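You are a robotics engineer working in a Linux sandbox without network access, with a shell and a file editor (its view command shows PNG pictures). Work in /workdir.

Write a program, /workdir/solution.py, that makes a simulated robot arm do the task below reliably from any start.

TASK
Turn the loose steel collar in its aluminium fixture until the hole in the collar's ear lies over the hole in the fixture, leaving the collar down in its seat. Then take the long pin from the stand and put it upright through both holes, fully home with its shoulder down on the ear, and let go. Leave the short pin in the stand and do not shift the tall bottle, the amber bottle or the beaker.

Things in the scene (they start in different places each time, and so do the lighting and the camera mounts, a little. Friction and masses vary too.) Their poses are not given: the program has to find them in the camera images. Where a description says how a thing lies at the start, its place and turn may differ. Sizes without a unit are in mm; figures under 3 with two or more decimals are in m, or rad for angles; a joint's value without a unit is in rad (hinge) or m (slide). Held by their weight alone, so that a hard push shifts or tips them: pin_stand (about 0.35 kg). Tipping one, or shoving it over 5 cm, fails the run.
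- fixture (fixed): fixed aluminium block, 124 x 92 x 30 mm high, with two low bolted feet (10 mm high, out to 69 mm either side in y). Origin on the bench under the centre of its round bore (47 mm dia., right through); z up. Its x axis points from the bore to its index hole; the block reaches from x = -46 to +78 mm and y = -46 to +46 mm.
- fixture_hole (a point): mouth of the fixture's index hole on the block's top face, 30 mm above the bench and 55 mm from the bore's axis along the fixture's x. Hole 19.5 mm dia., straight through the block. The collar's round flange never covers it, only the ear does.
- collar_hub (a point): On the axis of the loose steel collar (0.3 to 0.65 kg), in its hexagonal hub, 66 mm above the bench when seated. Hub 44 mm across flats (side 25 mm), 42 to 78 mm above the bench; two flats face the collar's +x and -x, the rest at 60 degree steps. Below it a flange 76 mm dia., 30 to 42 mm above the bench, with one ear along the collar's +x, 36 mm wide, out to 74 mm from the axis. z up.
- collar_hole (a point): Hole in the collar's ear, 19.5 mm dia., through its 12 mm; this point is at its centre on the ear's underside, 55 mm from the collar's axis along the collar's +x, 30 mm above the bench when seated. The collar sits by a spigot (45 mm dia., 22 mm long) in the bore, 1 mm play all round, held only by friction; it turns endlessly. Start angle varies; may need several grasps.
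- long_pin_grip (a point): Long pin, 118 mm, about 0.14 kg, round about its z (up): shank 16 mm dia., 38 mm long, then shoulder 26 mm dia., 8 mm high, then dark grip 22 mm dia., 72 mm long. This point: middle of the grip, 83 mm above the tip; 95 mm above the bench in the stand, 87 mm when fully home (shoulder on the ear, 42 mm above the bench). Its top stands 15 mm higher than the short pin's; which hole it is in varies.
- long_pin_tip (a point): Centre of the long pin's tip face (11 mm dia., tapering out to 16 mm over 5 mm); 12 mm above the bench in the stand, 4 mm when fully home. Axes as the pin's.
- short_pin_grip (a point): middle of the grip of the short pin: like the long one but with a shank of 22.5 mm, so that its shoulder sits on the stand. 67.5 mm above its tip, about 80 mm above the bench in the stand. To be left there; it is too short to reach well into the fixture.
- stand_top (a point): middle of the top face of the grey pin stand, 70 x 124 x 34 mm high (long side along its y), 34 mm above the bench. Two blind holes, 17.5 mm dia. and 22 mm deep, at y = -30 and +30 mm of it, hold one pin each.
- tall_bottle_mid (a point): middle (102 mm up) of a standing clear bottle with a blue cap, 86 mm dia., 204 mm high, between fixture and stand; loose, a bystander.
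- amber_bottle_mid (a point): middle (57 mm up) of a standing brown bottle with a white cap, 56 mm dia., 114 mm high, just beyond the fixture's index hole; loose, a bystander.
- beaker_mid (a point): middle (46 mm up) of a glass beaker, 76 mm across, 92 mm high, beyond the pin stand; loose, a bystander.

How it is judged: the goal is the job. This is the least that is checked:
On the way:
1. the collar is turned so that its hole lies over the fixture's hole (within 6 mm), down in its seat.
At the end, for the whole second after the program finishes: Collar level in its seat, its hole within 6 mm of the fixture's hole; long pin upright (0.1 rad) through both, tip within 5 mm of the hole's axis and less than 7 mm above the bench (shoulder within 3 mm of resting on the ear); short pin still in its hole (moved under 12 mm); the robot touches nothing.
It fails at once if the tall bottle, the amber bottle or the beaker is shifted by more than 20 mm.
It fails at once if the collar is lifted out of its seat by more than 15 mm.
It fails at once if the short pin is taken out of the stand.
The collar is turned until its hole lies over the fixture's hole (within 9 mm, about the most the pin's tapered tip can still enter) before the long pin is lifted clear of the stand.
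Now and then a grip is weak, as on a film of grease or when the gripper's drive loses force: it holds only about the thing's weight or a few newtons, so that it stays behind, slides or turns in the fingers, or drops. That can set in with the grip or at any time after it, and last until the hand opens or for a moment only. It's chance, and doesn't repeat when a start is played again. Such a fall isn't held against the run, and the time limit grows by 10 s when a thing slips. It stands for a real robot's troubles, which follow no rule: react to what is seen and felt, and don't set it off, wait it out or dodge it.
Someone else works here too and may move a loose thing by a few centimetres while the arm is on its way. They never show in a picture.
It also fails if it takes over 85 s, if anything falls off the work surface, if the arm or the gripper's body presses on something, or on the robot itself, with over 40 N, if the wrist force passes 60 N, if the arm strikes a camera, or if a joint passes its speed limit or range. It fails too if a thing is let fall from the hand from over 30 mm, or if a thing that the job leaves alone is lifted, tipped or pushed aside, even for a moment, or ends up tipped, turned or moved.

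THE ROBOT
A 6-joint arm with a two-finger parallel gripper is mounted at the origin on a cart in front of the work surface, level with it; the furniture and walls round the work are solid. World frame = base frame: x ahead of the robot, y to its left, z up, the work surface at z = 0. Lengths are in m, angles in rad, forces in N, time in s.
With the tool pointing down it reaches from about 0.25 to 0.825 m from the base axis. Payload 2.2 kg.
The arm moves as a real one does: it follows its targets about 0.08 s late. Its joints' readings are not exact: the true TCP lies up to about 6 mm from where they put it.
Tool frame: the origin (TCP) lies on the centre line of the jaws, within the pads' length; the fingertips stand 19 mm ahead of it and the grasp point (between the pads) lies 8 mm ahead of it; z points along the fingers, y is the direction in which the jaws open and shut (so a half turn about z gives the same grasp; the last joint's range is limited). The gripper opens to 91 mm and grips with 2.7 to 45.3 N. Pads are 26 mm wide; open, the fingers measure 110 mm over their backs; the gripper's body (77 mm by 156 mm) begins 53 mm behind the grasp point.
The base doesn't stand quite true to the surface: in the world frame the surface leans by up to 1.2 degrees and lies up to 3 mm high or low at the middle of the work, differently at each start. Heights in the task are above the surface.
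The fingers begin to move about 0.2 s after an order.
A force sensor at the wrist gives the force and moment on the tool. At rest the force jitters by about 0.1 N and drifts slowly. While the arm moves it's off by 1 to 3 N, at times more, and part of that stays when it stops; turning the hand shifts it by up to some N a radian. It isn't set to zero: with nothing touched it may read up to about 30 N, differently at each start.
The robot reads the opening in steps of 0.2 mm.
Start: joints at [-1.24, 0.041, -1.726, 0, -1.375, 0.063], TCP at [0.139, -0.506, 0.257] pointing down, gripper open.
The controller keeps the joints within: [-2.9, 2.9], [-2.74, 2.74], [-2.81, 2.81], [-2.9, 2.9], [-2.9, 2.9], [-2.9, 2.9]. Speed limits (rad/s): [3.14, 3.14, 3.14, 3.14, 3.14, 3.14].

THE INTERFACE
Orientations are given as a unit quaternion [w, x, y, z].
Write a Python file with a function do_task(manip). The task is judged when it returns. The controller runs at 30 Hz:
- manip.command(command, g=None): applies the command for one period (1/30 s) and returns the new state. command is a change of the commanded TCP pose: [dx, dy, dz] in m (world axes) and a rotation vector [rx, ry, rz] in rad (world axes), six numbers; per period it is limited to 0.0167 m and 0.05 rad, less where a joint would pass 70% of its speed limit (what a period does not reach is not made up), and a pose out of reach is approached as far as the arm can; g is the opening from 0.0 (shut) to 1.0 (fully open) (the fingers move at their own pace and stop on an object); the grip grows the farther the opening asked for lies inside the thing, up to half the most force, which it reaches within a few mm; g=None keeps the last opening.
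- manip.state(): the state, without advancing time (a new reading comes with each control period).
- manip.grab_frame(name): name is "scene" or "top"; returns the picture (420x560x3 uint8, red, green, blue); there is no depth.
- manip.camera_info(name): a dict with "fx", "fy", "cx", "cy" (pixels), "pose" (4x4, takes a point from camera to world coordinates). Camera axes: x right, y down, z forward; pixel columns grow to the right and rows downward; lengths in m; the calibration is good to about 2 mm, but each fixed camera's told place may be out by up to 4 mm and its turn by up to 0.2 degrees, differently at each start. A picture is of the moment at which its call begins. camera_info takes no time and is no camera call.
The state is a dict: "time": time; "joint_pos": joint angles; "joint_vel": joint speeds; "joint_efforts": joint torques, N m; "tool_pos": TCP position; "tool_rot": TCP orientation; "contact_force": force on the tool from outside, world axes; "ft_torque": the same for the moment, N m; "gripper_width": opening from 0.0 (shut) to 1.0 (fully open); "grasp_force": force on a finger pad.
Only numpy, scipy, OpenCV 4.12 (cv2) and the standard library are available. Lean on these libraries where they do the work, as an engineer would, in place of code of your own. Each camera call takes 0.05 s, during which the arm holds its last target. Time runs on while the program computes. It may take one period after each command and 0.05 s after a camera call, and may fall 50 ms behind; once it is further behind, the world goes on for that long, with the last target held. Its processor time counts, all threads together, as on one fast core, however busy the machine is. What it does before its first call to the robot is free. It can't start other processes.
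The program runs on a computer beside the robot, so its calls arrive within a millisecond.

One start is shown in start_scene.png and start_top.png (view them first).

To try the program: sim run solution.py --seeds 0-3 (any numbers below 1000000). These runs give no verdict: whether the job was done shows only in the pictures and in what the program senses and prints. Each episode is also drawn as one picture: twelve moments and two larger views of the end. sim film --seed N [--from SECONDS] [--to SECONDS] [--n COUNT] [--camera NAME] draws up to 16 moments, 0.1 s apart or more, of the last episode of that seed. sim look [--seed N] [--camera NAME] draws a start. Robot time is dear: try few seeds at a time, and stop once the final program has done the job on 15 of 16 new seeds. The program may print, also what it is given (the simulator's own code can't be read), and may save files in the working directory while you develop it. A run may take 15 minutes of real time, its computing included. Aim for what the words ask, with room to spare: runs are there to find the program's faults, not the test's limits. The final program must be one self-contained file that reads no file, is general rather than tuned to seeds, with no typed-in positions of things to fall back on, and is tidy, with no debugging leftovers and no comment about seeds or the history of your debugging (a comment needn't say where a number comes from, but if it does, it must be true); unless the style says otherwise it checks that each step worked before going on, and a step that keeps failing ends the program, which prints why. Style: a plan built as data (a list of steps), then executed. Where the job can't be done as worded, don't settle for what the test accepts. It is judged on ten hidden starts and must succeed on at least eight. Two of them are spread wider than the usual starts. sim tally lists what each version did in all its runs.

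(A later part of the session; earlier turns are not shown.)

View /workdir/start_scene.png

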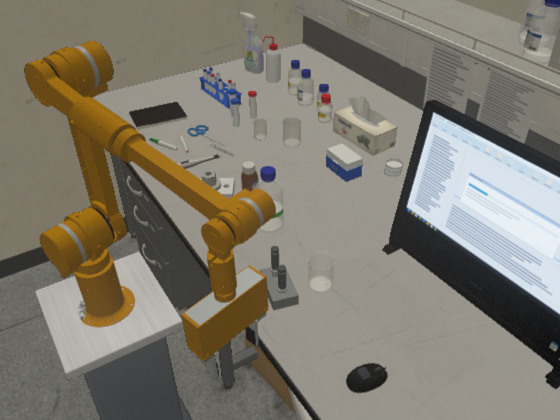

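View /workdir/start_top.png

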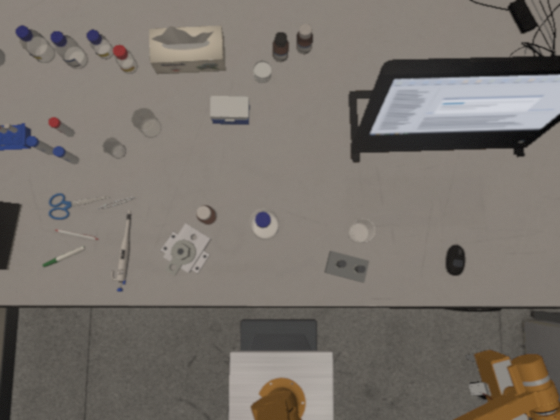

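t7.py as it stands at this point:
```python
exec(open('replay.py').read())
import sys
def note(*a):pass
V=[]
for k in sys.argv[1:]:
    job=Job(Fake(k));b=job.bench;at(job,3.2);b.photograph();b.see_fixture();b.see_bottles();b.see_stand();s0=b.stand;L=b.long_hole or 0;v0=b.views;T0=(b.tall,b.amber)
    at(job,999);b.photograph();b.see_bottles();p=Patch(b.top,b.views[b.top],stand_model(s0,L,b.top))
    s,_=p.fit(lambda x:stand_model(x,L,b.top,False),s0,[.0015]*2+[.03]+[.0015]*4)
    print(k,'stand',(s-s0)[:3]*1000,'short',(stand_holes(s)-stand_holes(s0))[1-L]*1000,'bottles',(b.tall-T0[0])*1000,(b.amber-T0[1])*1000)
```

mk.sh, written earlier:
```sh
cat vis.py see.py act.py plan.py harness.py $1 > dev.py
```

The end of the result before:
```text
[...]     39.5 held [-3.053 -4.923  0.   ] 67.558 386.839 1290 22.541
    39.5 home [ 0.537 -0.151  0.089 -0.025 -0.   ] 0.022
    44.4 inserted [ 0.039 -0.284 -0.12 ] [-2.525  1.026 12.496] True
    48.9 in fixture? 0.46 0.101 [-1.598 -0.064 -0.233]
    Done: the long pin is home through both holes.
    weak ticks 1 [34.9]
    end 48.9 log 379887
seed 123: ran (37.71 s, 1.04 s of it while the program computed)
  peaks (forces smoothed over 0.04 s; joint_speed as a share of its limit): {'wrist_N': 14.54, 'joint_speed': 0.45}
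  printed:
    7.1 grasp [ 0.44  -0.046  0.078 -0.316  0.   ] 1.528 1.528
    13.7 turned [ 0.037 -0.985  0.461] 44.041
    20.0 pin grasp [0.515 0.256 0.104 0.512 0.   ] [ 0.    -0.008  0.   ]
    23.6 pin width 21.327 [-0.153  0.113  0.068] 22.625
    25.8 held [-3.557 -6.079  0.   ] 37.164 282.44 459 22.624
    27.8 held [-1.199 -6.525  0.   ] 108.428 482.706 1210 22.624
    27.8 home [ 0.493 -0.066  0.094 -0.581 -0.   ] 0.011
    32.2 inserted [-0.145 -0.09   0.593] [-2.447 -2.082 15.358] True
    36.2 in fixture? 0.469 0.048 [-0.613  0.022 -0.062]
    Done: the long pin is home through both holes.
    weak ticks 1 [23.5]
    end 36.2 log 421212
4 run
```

```bash
cd /workdir; python3 t7.py 379724 396671 379887 421212; cat > hook_mix.py <<'E'
_ob=Bench.obstacles
Bench.obstacles=lambda s,o,hub=True:_ob(s,o,hub)+([] if hub else [post(s.tall+o,66,204)])
_gp=Job.grasp_pin;DONE=[]
def _grasp(job):
    if not DONE:
        DONE.append(1);arm,b=job.arm,job.bench;c=on_bench(b.stand)+job.offsets['fixture'];d=heading(b.stand[2])
        arm.tick(opening=0.);job.travel(np.r_[(c-.065*d)[:2],.19,b.stand[2],0]);arm.move_to_height(.04,speed=.25)
        arm.move(arm.pose+np.r_[.045*d,0,0],speed=.06);arm.move(arm.pose-np.r_[.02*d,0,0]);note('NUDGED')
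    _gp(job)
PLAN[4]=PLAN[4]._replace(action=_grasp)
_lp=Job.lift_pin
def _lift(job):
    job.arm.tick(opening=.0215);_lp(job)
PLAN[5]=PLAN[5]._replace(action=_lift)
E
sh mk.sh hook_mix.py; sim run dev.py --seeds 101
```

```text
379724 stand [-1.291 -0.255 21.733] short [-0.385 -0.536  0.   ] bottles [-0.026 -0.124  0.   ] [ 0.058 -0.102  0.   ]
396671 stand [ -1.362  -0.3   -23.03 ] short [-0.672 -0.346  0.   ] bottles [-0.129 -0.012  0.   ] [ 0.047 -0.02   0.   ]
379887 stand [-0.818  0.016 -8.304] short [-0.08  -0.606  0.   ] bottles [ 0.633 -0.529  0.   ] [ 0.106 -0.021  0.   ]
421212 stand [-0.548 -0.374 -9.125] short [-0.375 -0.68   0.   ] bottles [-0.214  0.104  0.   ] [0.013 0.037 0.   ]
seed 101: ran (68.45 s, 1.45 s of it while the program computed)
  peaks (forces smoothed over 0.04 s; joint_speed as a share of its limit): {'wrist_N': 10.77, 'joint_speed': 0.43}
  printed:
    4.2 fixture [ 0.492 -0.103  0.11   3.091 -0.001  0.   ] turn -2.99 stand [ 0.616  0.213 -0.252 -0.002  0.    -0.002 -0.   ] 1
    7.6 offset fixture [ 6.072 -1.229 -0.724]
    7.6 grasp [ 0.498 -0.104  0.073 -0.574  0.   ] -1.977 -2.99
    12.0 hub width 43.868 [-0.443 -0.473  0.475] 22.583
    15.0 turned [ 0.113 -0.485  2.107] 43.868
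    16.3 grasp [ 0.498 -0.104  0.073 -1.503  0.   ] -0.842 -1.014
    21.2 hub width 44.041 [-0.586  0.077  0.59 ] 22.519
    22.6 turned [-0.811 -0.176  1.411] 44.041
    24.0 grasp [ 0.498 -0.104  0.073 -1.298  0.   ] -0.172 -0.172
    28.8 hub width 44.041 [ 0.013 -0.069 -0.394] 22.608
    29.5 turned [-0.026 -0.367  0.527] 44.041
    34.4 fixture [ 0.492 -0.103  0.109  0.105 -0.    -0.   ] turn 0.007 stand [ 0.616  0.213 -0.253 -0.002  0.    -0.003 -0.   ] 1
    39.5 NUDGED
    42.6 offset pin [ 5.948  2.52  -2.308]
    42.6 pin grasp [ 0.627  0.245  0.098 -1.478  0.   ] [ 0.    -0.008  0.   ]
    42.6 changed scene 257 394
    42.6 s, grasp the long pin: something has been moved
    45.3 fixture [ 0.492 -0.103  0.109  0.104 -0.    -0.   ] turn 0.007 stand [ 0.646  0.206 -0.259 -0.003 -0.    -0.003 -0.   ] 1
    48.4 offset pin [5.483 1.71  0.646]
    48.4 pin grasp [ 0.655  0.237  0.101 -1.103  0.   ] [ 0.    -0.008  0.   ]
    53.3 pin width 21.5 [0.143 0.36  0.506] 22.22
    55.6 held [ -1.767 -10.941   0.   ] 60.222 247.928 612 10.774
    57.7 held [-0.988 -8.743  0.   ] 132.846 447.913 1203 10.773
    57.7 home [ 0.554 -0.098  0.092  0.074 -0.   ] 0.02
    62.6 inserted [0.848 0.153 1.558] [-2.051  0.666  9.676] True
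    67.0 in fixture? 0.479 0.163 [-1.954  2.598 -0.346]
    67.0 lift 0.002 1.0
    Done: the long pin is home through both holes.
    weak ticks 263 [15.2 53.9 54.  54.2 54.4 54.6 54.7 54.9 55.  55.2 55.4 55.6 55.8 56.  56.2 56.3 56.5 56.7 56.8 57.  57.2 57.3 57.5 57.7 58.1 58.2 58.4 58.6 58.7 58.9 59.1 59.2 59.4 59.6 59.7 59.9 60.1 60.2 60.4
     60.6 60.7 60.9 61.1 61.2 61.4 61.6 61.7 61.9 62.1 62.2 62.4 62.6 62.7]
    end 67.0 log 379724
seed 101 drawn, picture: /workdir/pics/film_38_101.png
1 run
```

```bash
cd /workdir; python3 - <<'E'
import re
head='''"""Turns the collar until its hole lies over the fixture's, then puts the long pin through both.

Things are found by drawing models of them and fitting the drawings to the two cameras' pictures.
The hand is fitted in the same way above each place of work, which takes out the errors of the
cameras' mounts and of the arm's joints. The wrist force guards every move and guides the
turn and the insertion. The job itself is the list PLAN at the end of the file.
"""
'''
s=''.join(open(f).read() for f in('vis.py','see.py','act.py','plan.py'))
s=''.join(l for l in s.splitlines(True) if 'note(' not in l)
s=re.sub(r'\n+# -----','\n\n\n# -----',s)
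open('solution.py','w').write(head+s)
E
cat -n solution.py | sed -n 1,480p
```

```bash
cd /workdir; sleep 1; cat -n solution.py | sed -n 481,950p
```

```bash
cd /workdir; sleep 1; cat -n solution.py | sed -n '951,$p'; awk 'length>120{print FILENAME": "FNR": "length}' solution.py; python3 -m pyflakes solution.py
```

```text
     1	"""Turns the collar until its hole lies over the fixture's, then puts the long pin through both.
     2	
     3	Things are found by drawing models of them and fitting the drawings to the two cameras' pictures.
     4	The hand is fitted in the same way above each place of work, which takes out the errors of the
     5	cameras' mounts and of the arm's joints. The wrist force guards every move and guides the
     6	turn and the insertion. The job itself is the list PLAN at the end of the file.
     7	"""
     8	from collections import Counter, namedtuple
     9	from itertools import product
    10	
    11	import cv2
    12	import numpy as np
    13	from scipy.ndimage import map_coordinates
    14	from scipy.spatial import KDTree
    15	from scipy.spatial.transform import Rotation
    16	
    17	cv2.setNumThreads(1)
    18	MM = 1e-3
    19	UP = np.array([0.0, 0.0, 1.0])
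    20	
    21	
    22	def wrap(angle, period=2 * np.pi):
    23	    return (angle + period / 2) % period - period / 2
    24	
    25	
    26	def heading(angle):
    27	    return np.array([np.cos(angle), np.sin(angle), 0.0])
    28	
    29	
    30	def rot_z(angle):
    31	    c, s = np.cos(angle), np.sin(angle)
    32	    return np.array([[c, -s, 0], [s, c, 0], [0, 0, 1.0]])
    33	
    34	
    35	# ---------------------------------------------------------------- shapes (mm)
    36	
    37	def rect(x0, x1, y0, y1):
    38	    return np.array([[x0, y0], [x1, y0], [x1, y1], [x0, y1]], float)
    39	
    40	
    41	def disc(radius, x=0.0, y=0.0, n=16, phase=0.0):
    42	    a = phase + np.arange(n) * 2 * np.pi / n
    43	    return np.c_[x + radius * np.cos(a), y + radius * np.sin(a)]
    44	
    45	
    46	class Prism:
    47	    """A convex upright prism. Faces that share a paint name share a colour in a fit."""
    48	
    49	    def __init__(self, outline, z0, z1, top, side=None, hole=None):
    50	        n = len(outline)
    51	        self.points = MM * np.r_[np.c_[outline, np.full(n, z0)], np.c_[outline, np.full(n, z1)]]
    52	        self.hole = None if hole is None else [MM * np.c_[hole, np.full(len(hole), z)] for z in (z0, z1)]
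    53	        self.wall = top + " wall"
    54	        faces = [(np.arange(n, 2 * n), UP, top)]
    55	        if z1 > z0:
    56	            faces.append((np.arange(n), -UP, top + " under"))
    57	            for i in range(n):
    58	                j = (i + 1) % n
    59	                dx, dy = outline[j] - outline[i]
    60	                sector = int(round(np.arctan2(-dx, dy) / (np.pi / 3) + 0.01)) % 6 if n <= 6 else ""
    61	                faces.append((np.array([i, j, n + j, n + i]), [dy, -dx, 0], f"{side or top} side{sector}"))
    62	        self.corners = [f[0] for f in faces]
    63	        self.normals = np.array([f[1] for f in faces], float)
    64	        self.paints = [f[2] for f in faces]
    65	        self.offsets = np.array([self.points[f[0][0]] @ f[1] for f in faces])
    66	
    67	
    68	class Camera:
    69	    def __init__(self, name, info, blur):
    70	        self.name = name
    71	        self.rot, self.pos = np.array(info["pose"])[:3, :3], np.array(info["pose"])[:3, 3]
    72	        self.focal = np.array([info["fx"], info["fy"]])
    73	        self.centre = np.array([info["cx"], info["cy"]])
    74	        self.blur = blur
    75	
    76	    def project(self, points):
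    77	        p = (np.asarray(points) - self.pos) @ self.rot
    78	        return self.focal * p[..., :2] / p[..., 2:] + self.centre
    79	
    80	    def at_height(self, pixel, z):
    81	        ray = self.rot @ np.r_[(np.asarray(pixel) - self.centre) / self.focal, 1.0]
    82	        return self.pos + ray * (z - self.pos[2]) / ray[2]
    83	
    84	    def outline(self, bodies, shape, grow=0):
    85	        """Mask of the pixels covered by bodies, each (prisms, rotation, position)."""
    86	        mask = np.zeros(shape[:2], np.uint8)
    87	        for prisms, rot, pos in bodies:
    88	            for prism in prisms:
    89	                px = np.round(self.project(prism.points @ rot.T + pos) * 16).astype(np.int32)
    90	                cv2.fillConvexPoly(mask, cv2.convexHull(px), 1, shift=4)
    91	        return dilate(mask, grow)
    92	
    93	
    94	def dilate(mask, radius):
    95	    kernel = cv2.getStructuringElement(cv2.MORPH_ELLIPSE, (2 * radius + 1,) * 2)
    96	    return cv2.dilate(mask.astype(np.uint8), kernel) > 0
    97	
    98	
    99	class Patch:
   100	    """The part of a picture round some bodies, to be compared with drawings of them."""
   101	    FINE = 4
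   102	
   103	    def __init__(self, camera, image, bodies, margin=5, hidden=None, backdrop=None):
   104	        self.camera = camera
   105	        use = camera.outline(bodies, image.shape, margin)
   106	        x, y, w, h = cv2.boundingRect(use.astype(np.uint8))
   107	        if w == 0:
   108	            x, y, w, h = 0, 0, 1, 1
   109	        window = np.s_[y:y + h, x:x + w]
   110	        self.origin, self.shape = np.array([x, y]), (h, w)
   111	        self.use = (use if hidden is None else use & ~hidden)[window]
   112	        self.visible = self.use.sum() / max(use.sum(), 1)
   113	        self.pixels = image[window][self.use].astype(np.float32)
   114	        self.backdrop = None if backdrop is None else backdrop[window][self.use].astype(np.float32)
   115	        self.cells = np.kron(np.arange(h * w).reshape(h, w), np.ones((self.FINE,) * 2, int)).ravel()
   116	        self.weights = np.ones(len(self.pixels), np.float32)
   117	
   118	    def coverage(self, bodies):
   119	        """Share of each pixel taken by each paint; later prisms are drawn over earlier ones."""
   120	        h, w = self.shape
   121	        canvas = np.zeros((h * self.FINE, w * self.FINE), np.uint8)
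   122	        paints = {"bench": 0}
   123	
   124	        def to_canvas(points):
   125	            px = self.camera.project(points @ rot.T + pos) - self.origin
   126	            return np.round(((px + 0.5) * self.FINE - 0.5) * 16).astype(np.int32)
   127	
   128	        for prisms, rot, pos in bodies:
   129	            eye = (self.camera.pos - pos) @ rot
   130	            for prism in prisms:
   131	                px = to_canvas(prism.points)
   132	                behind = canvas.copy() if prism.hole else None
   133	                for i in np.flatnonzero(prism.normals @ eye > prism.offsets)[::-1]:
   134	                    paint = paints.setdefault(prism.paints[i], len(paints))
   135	                    cv2.fillConvexPoly(canvas, px[prism.corners[i]], paint, shift=4)
   136	                if prism.hole:
   137	                    lower, upper = (cv2.fillConvexPoly(np.zeros_like(canvas), to_canvas(rim), 1, shift=4)
   138	                                    for rim in prism.hole)
   139	                    canvas[upper > 0] = paints.setdefault(prism.wall, len(paints))
   140	                    cv2.copyTo(behind, lower & upper, canvas)
   141	        n = len(paints)
   142	        cover = np.bincount(self.cells * n + canvas.ravel(), minlength=h * w * n).astype(np.float32)
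   143	        cover = cv2.GaussianBlur(cover.reshape(h, w, n), (5, 5), self.camera.blur).reshape(h, w, n)
   144	        return cover[self.use] / self.FINE ** 2
   145	
   146	    def residual(self, bodies):
   147	        """Picture minus drawing, with the best colour for each paint."""
   148	        cover, target = self.coverage(bodies), self.pixels
   149	        if self.backdrop is not None:
   150	            cover, target = cover[:, 1:], target - cover[:, :1] * self.backdrop
   151	        weighted = cover.T * self.weights
   152	        ridge = 0.02 * np.eye(cover.shape[1])
   153	        colours = np.linalg.solve(weighted @ cover + ridge, weighted @ target + 0.02 * 90)
   154	        return target - cover @ colours.astype(np.float32)
   155	
   156	    @staticmethod
   157	    def loss(residual):
   158	        return float(np.log1p((residual ** 2).mean(1) / 12 ** 2).sum())
   159	
   160	    def cost(self, bodies):
   161	        return self.loss(self.residual(bodies))
   162	
   163	    def fit(self, model, start, steps, rounds=6):
   164	        """Robust Gauss-Newton fit of model(parameters); steps are about half a pixel each.
   165	
   166	        Returns the parameters and the remaining cost."""
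   167	        x, steps = np.array(start, float), np.asarray(steps, float)
   168	        self.weights[:] = 1
   169	        residual = self.residual(model(x))
   170	        for _ in range(rounds):
   171	            self.weights = 1 / (1 + (residual ** 2).mean(1) / 20 ** 2)
   172	            root = np.sqrt(self.weights)[:, None]
   173	            jac = np.array([((self.residual(model(x + d)) - self.residual(model(x - d))) * root).ravel() / 2
   174	                            for d in np.diag(steps)])
   175	            move = -np.linalg.solve(jac @ jac.T + 300 * np.eye(len(x)), jac @ (residual * root).ravel())
   176	            x += np.clip(move, -3, 3) * steps
   177	            residual = self.residual(model(x))
   178	            if np.abs(move).max() < 0.08:
   179	                break
   180	        self.weights[:] = 1
   181	        return x, self.loss(residual)
   182	
   183	
   184	# ---------------------------------------------------------------- models
   185	
   186	HOLE_REACH = 55 * MM        # bore to index hole, and collar axis to ear hole
   187	EAR_TOP = 42 * MM
   188	HUB_TOP = 78 * MM
   189	SHANK = 38 * MM
   190	PIN_LENGTH = 118 * MM
   191	PIN_GRIP = 80 * MM          # where the long pin is held, above its tip
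   192	STAND_FLOOR = 12 * MM       # height of a pin's tip in the stand
   193	STAND_PITCH = 60 * MM
   194	LYING_AXIS = 12 * MM        # height of the grip's axis when the pin lies on the bench
   195	GRASP_AHEAD = 8 * MM        # grasp point ahead of the TCP
   196	TIPS_AHEAD = 19 * MM
   197	WRIST_BEHIND = 282 * MM
   198	FULL_OPENING = 91 * MM
   199	
   200	FIXTURE = [Prism(rect(-33, 33, -69, 69), 0, 10, "alu"),
   201	           *[Prism(disc(5.3, x, y, 10), 11, 11, "bolt") for x in (-22, 22) for y in (-59.3, 59.3)],
   202	           Prism(rect(-46, 78, -46, 46), 0, 30, "alu", hole=disc(9.75, 55))]
   203	COLLAR = [Prism(disc(38, n=24), 30, 42, "steel"),
   204	          Prism(rect(33.5, 74, -18, 18), 30, 42, "steel", hole=disc(9.75, 55)),
   205	          Prism(disc(37, n=24), 42, 42, "steel"),
   206	          Prism(disc(25.4, n=6, phase=np.pi / 6), 42, 78, "steel", "hub"),
   207	          Prism(disc(9.1), 78, 78, "socket")]
   208	STAND = [Prism(rect(-35, 35, -62, 62), 0, 34, "stand"),
   209	         *[Prism(disc(8.75, 0, y), 34, 34, "stand hole") for y in (-30, 30)]]
   210	PIN_HEAD = [Prism(disc(13), 38, 46, "pin steel"), Prism(disc(11), 46, 118, "grip")]
   211	LONG_PIN = [Prism(disc(6.7), 0, 4, "pin steel"), Prism(disc(8), 4, 38, "pin steel"), *PIN_HEAD]
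   212	LONG_IN_STAND = [Prism(disc(8), 22, 38, "pin steel"), *PIN_HEAD]
   213	SHORT_IN_STAND = [Prism(disc(13), 22.5, 30.5, "pin steel"), Prism(disc(11), 30.5, 102.5, "grip")]
   214	TALL_BOTTLE = [Prism(disc(43), 0, 160, "glass"), Prism(disc(23), 175, 204, "cap")]
   215	AMBER_BOTTLE = [Prism(disc(28), 0, 80, "glass"), Prism(disc(19.5), 92, 114, "cap")]
   216	SLID_PIN = [Prism(disc(18), -40, 118, "")]
   217	COLLAR_SWEEP = [Prism(disc(76), 30, 42, "")]
   218	
   219	# The hand frame is the tool frame turned half round its x axis: z points back up the hand.
   220	HAND_BOX = [Prism(rect(-21.5, 21.5, -78, 78), 62, 150, "box"), Prism(rect(-20, 20, -73, 73), 150, 150, "lid")]
   221	HAND_EXTRAS = [Prism(disc(22), 150, 265, ""), Prism(rect(-58, -22, -16, 16), 45, 85, "")]
   222	HAND_RAILS = [Prism(rect(-22, 22, -78, 78), 45, 58, "")]
   223	# These two have their origin at the wrist; x runs out along the forearm.
   224	WRIST = [Prism(rect(-24, 25, -16, 102), -8, 8, ""), Prism(rect(-42, 0, 45, 102), -8, 8, ""),
   225	         Prism(rect(-300, 0, 29, 56), -10, 10, "")]
   226	FOREARM = [Prism(rect(-45, 45, -35, 115), -45, 45, ""), Prism(rect(-520, 0, -5, 70), -40, 40, "")]
   227	
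   228	
   229	def fingers(opening):
   230	    half = opening / MM / 2
   231	    return [Prism(rect(-13, 13, y, y + 10), -19, 45, "") for y in (half, -half - 10)]
   232	
   233	
   234	def upright(prisms, position, yaw=0.0):
   235	    return prisms, rot_z(yaw), np.asarray(position, float)
   236	
   237	
   238	def on_bench(xy):
   239	    return np.array([xy[0], xy[1], 0.0])
   240	
   241	
   242	def moved(bodies, shift):
   243	    return [(prisms, rot, pos + shift) for prisms, rot, pos in bodies]
   244	
   245	
   246	def fixture_model(x):
   247	    """x: the fixture's x, y and yaw, the collar's yaw, the collar's play in x and y."""
   248	    return [upright(FIXTURE, on_bench(x), x[2]), upright(COLLAR, on_bench(x[:2] + x[4:6]), x[3])]
   249	
   250	
   251	def stand_holes(x):
   252	    """Where the two pins' tips are; x: the stand's x, y and yaw, then each pin's play in x and y."""
   253	    side = STAND_PITCH / 2 * heading(x[2] + np.pi / 2)
   254	    return on_bench(x) + STAND_FLOOR * UP + [on_bench(x[3:5]) - side, on_bench(x[5:7]) + side]
   255	
   256	
   257	def stand_model(x, long_hole, camera, long_there=True):
   258	    pins = [upright(LONG_IN_STAND if i == long_hole else SHORT_IN_STAND, tip)
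   259	            for i, tip in enumerate(stand_holes(x)) if long_there or i != long_hole]
   260	    pins.sort(key=lambda pin: -np.linalg.norm((pin[2] - camera.pos)[:2]))
   261	    return [upright(STAND, on_bench(x), x[2]), *pins]
   262	
   263	
   264	# ---------------------------------------------------------------- finding things in pictures
   265	
   266	class StepFailed(Exception):
   267	    pass
   268	
   269	
   270	def require(condition, why):
   271	    if not condition:
   272	        raise StepFailed(why)
   273	
   274	
   275	def work_area(camera, shape):
   276	    """Mask of the pixels that show the bench ahead of the robot, within its reach."""
   277	    a = np.linspace(-1.1, 1.1, 24)
   278	    rim = np.r_[[0.83 * heading(t) for t in a], [0.3 * heading(t) for t in a[::-1]]]
   279	    return cv2.fillPoly(np.zeros(shape[:2], np.uint8), [camera.project(rim).astype(np.int32)], 1) > 0
   280	
   281	
   282	def darkness(image, inner, outer):
   283	    """How much darker each spot is than its surroundings, as a log ratio."""
   284	    grey = np.log(image.mean(2, dtype=np.float32) + 10)
   285	    return cv2.GaussianBlur(grey, (0, 0), outer) - cv2.GaussianBlur(grey, (0, 0), inner)
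   286	
   287	
   288	def peaks(score, allowed, least):
   289	    rows, cols = np.nonzero((score == cv2.dilate(score, np.ones((7, 7), np.uint8))) & allowed & (score > least))
   290	    return np.c_[cols, rows]
   291	
   292	
   293	def sample(score, pixels):
   294	    return map_coordinates(score, [pixels[..., 1], pixels[..., 0]], order=1)
   295	
   296	
   297	def best_fit(camera, image, model, starts, steps):
   298	    """Fits each start; returns the least misfit (share left unexplained plus cost a pixel) and its pose."""
   299	    results = []
   300	    for start in starts:
   301	        patch = Patch(camera, image, model(start))
   302	        x, cost = patch.fit(model, start, steps, rounds=3)
   303	        results.append((cost / patch.cost([]) + cost / len(patch.pixels), x))
   304	    return min(results, key=lambda result: result[0], default=(np.inf, None))
   305	
   306	
   307	def pairs_apart(camera, pixels, height, distance, tolerance):
   308	    """The pairs of pixels, as places on the bench, that lie the given distance apart at that height."""
   309	    places = [on_bench(camera.at_height(pixel, height)) for pixel in pixels]
   310	    return [(places[i], places[j]) for i, j in sorted(KDTree(places).query_pairs(distance + tolerance))
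   311	            if np.linalg.norm(places[i] - places[j]) > distance - tolerance] if places else []
   312	
   313	
   314	def find_fixture(camera, image):
   315	    """Looks for the pattern of the four dark bolts, of which the ear may hide one."""
   316	    score = darkness(image, 0.8, 2.2)
   317	    bolts = np.array([prism.points.mean(0) for prism in FIXTURE[1:5]])
   318	    found = []
   319	    for a, b in pairs_apart(camera, peaks(score, work_area(camera, image.shape), 0.04), bolts[0, 2], 44 * MM, 5 * MM):
   320	        yaw = np.arctan2(b[1] - a[1], b[0] - a[0]) + np.array([-0.06, 0, 0.06, np.pi - 0.06, np.pi, np.pi + 0.06])
   321	        for turn in yaw:
   322	            centre = (a + b) / 2 + bolts[0, 1] * heading(turn + np.pi / 2)
   323	            seen = np.sort(sample(score, camera.project(centre + bolts @ rot_z(turn).T)))
   324	            found.append((seen[:2] @ [0.5, 1], np.r_[centre[:2], turn]))
   325	    starts = [x + [0, 0, flip] for x in strongest(found, 4) for flip in (0, np.pi)]
   326	    misfit, x = best_fit(camera, image, lambda x: [upright(FIXTURE + COLLAR[2:], on_bench(x), x[2])],
   327	                              starts, [1.5 * MM, 1.5 * MM, 0.025])
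   328	    require(misfit < 0.8, "the fixture is not to be seen")
   329	    return np.r_[x, 0, 0, 0]
   330	
   331	
   332	def strongest(found, count):
   333	    """The best few of (score, pose), no two in the same place."""
   334	    kept = []
   335	    for _, x in sorted(found, key=lambda item: -item[0]):
   336	        if len(kept) < count and all(np.linalg.norm(x[:2] - other[:2]) > 15 * MM for other in kept):
   337	            kept.append(x)
   338	    return kept
   339	
   340	
   341	def find_stand(camera, image, taken):
   342	    """Looks for two dark pins the right distance apart."""
   343	    score = darkness(image, 2.0, 4.5)
   344	    pixels = peaks(score, work_area(camera, image.shape) & ~taken, 0.03)
   345	    found = []
   346	    for a, b in pairs_apart(camera, pixels, 0.085, STAND_PITCH, 10 * MM):
   347	        first, second, between = sample(score, camera.project(np.array([a, b, (a + b) / 2]) + 0.085 * UP))
   348	        yaw = np.arctan2(b[1] - a[1], b[0] - a[0]) + np.pi / 2
   349	        found.append((min(first, second) - between, np.r_[(a + b)[:2] / 2, wrap(yaw, np.pi)]))
   350	    misfit, x = best_fit(camera, image, lambda x: stand_model(np.r_[x, 0, 0, 0, 0], 0, camera),
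   351	                              strongest(found, 6), [1.5 * MM, 1.5 * MM, 0.03])
   352	    require(misfit < 0.7, "the pin stand is not to be seen")
   353	    return np.r_[x, 0, 0, 0, 0]
   354	
   355	
   356	def find_colour(camera, image, channel, near, within):
   357	    """The middle, in pixels, of the strongest patch of red (0) or blue (2) near a place."""
   358	    logs = np.log(image.astype(np.float32) + 10)
   359	    logs -= np.median(logs[::4, ::4], axis=(0, 1))
   360	    tint = logs[..., channel] - np.delete(logs, channel, 2).max(2)
   361	    allowed = camera.outline([upright([Prism(disc(within / MM), 0, 0, "")], near)], image.shape)
   362	    allowed &= work_area(camera, image.shape)
   363	    _, strength, _, pixel = cv2.minMaxLoc(cv2.GaussianBlur(tint, (0, 0), 4), allowed.astype(np.uint8))
   364	    require(strength > 0.04, "a bottle is not to be seen")
   365	    close = cv2.circle(np.zeros(tint.shape, np.uint8), pixel, 14, 1, -1) > 0
   366	    return np.argwhere(close & (tint > 0.5 * tint[close].max())).mean(0)[::-1]
   367	
   368	
   369	def find_tall_bottle(camera, image, near):
   370	    return on_bench(camera.at_height(find_colour(camera, image, 2, near + 0.2 * UP, 0.5), 0.194))
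   371	
   372	
   373	def find_amber_bottle(camera, image, near):
   374	    def model(xy):
   375	        return [upright(AMBER_BOTTLE, on_bench(xy))]
   376	    rough = camera.at_height(find_colour(camera, image, 0, near + 0.05 * UP, 0.12), 0.05)[:2]
   377	    patch = Patch(camera, image, model(rough), 10)
   378	    starts = [rough + 8 * MM * np.array(step) for step in product(range(-3, 4), repeat=2)]
   379	    return on_bench(patch.fit(model, min(starts, key=lambda xy: patch.cost(model(xy))), [2 * MM] * 2)[0])
   380	
   381	
   382	def find_beaker(camera, image, near, taken):
   383	    """The beaker's bottom shows as a bright disc."""
   384	    allowed = camera.outline([upright([Prism(disc(210), 0, 0, "")], near)], image.shape) & ~taken
   385	    grey = image.mean(2, dtype=np.float32)
   386	    grey = np.maximum(grey, np.median(grey[allowed]) - 10)
   387	    kernel = cv2.circle(np.zeros((31, 31), np.float32), (15, 15), 14, -1.0, 3)
   388	    kernel = cv2.circle(kernel / -kernel.sum(), (15, 15), 9, 1 / (np.pi * 9 ** 2), -1)
   389	    score = cv2.filter2D(grey, -1, kernel - kernel.mean())
   390	    return camera.at_height(cv2.minMaxLoc(score, allowed.astype(np.uint8))[3], 0.0)
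   391	
   392	
   393	def find_furniture(camera, image, taken):
   394	    """The large black things near the work, such as the monitor, as (place, yaw, half sizes in mm)."""
   395	    grey = image.mean(2)
   396	    black = (grey < 0.45 * np.median(grey)) & dilate(work_area(camera, image.shape), 20) & ~taken
   397	    black = cv2.morphologyEx(black.astype(np.uint8), cv2.MORPH_OPEN, np.ones((5, 5), np.uint8))
   398	    things = []
   399	    for contour in cv2.findContours(black, cv2.RETR_EXTERNAL, cv2.CHAIN_APPROX_SIMPLE)[0]:
   400	        places = np.array([camera.at_height(pixel, 0.05)[:2] for pixel in contour[:, 0]], np.float32)
   401	        centre, sizes, degrees = cv2.minAreaRect(places)
   402	        if cv2.contourArea(contour) > 150 and np.hypot(*centre) > 0.5:
   403	            things.append((on_bench(centre), np.radians(degrees), np.array(sizes) / 2 / MM))
   404	    return things
   405	
   406	
   407	def fit_shift(patch, bodies, rounds=6):
   408	    """The sideways shift in which the patch's camera sees the bodies, and the remaining cost."""
   409	    axes = patch.camera.rot[:, :2]
   410	    x, cost = patch.fit(lambda x: moved(bodies, axes @ x), [0, 0], [1.5 * MM] * 2, rounds)
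   411	    return axes @ x, cost
   412	
   413	
   414	def search_shift(patch, bodies):
   415	    """As fit_shift, for a shift that may be over a centimetre."""
   416	    axes = patch.camera.rot[:, :2]
   417	    grid = [axes @ [u, v] for u in np.arange(-2, 3) * 6 * MM for v in np.arange(-2, 3) * 6 * MM]
   418	    rough = min(grid, key=lambda shift: patch.cost(moved(bodies, shift)))
   419	    shift, cost = fit_shift(patch, moved(bodies, rough))
   420	    return rough + shift, cost
   421	
   422	
   423	# ---------------------------------------------------------------- the arm
   424	
   425	PERIOD = 1 / 30
   426	COMPLIANCE = 1.0 * MM       # m/s of yielding per newton
   427	LAST_JOINT_RANGE = 2.65     # the joint stops at 2.9
   428	SHOULDER_HEIGHT, UPPER_ARM, LOWER_ARM = 0.249, 0.392, 0.518
   429	
   430	
   431	def rot_y(angle):
   432	    c, s = np.cos(angle), np.sin(angle)
   433	    return np.array([[c, 0, s], [0, 1.0, 0], [-s, 0, c]])
   434	
   435	
   436	def hand_rotation(pose):
   437	    """A pose is the TCP's x, y and z, the hand's yaw, and its pitch about the line of the jaws."""
   438	    return rot_z(pose[3]) @ rot_y(pose[4])
   439	
   440	
   441	def bearing(position):
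   442	    return np.arctan2(position[1], position[0])
   443	
   444	
   445	def held_pin(held, rotation, position):
   446	    """The pin as a body; held is where its grip point lies in the hand (x, z), and its pitch there."""
   447	    axes = rotation @ rot_y(held[2])
   448	    return LONG_PIN, axes, position + rotation @ [held[0], 0, held[1]] - PIN_GRIP * axes[:, 2]
   449	
   450	
   451	def beyond(value, band):
   452	    """The part of a force vector that lies outside a dead band."""
   453	    size = np.linalg.norm(value)
   454	    return value * max(0.0, 1 - band / max(size, 1e-9))
   455	
   456	
   457	class Arm:
   458	    def __init__(self, manip):
   459	        self.manip = manip
   460	        self.state = manip.state()
   461	        joints = self.state["joint_pos"]
   462	        self.pose = np.r_[self.position, joints[0] - joints[5], 0.0]    # as commanded
   463	        self.sent = hand_rotation(self.pose), self.position
   464	        self.carrying = False
   465	        self.held = None            # how the pin sits in the hand, see held_pin()
   466	        self.free_readings = []
   467	        self.turning_bias = np.zeros(3)
   468	        self.zero = np.array(self.state["contact_force"], float)
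   469	
   470	    @property
   471	    def position(self):
   472	        return np.array(self.state["tool_pos"])
   473	
   474	    @property
   475	    def rotation(self):
   476	        return Rotation.from_quat(self.state["tool_rot"], scalar_first=True).as_matrix() * [1, -1, -1]
   477	
   478	    @property
   479	    def opening(self):
   480	        return self.state["gripper_width"] * FULL_OPENING
```

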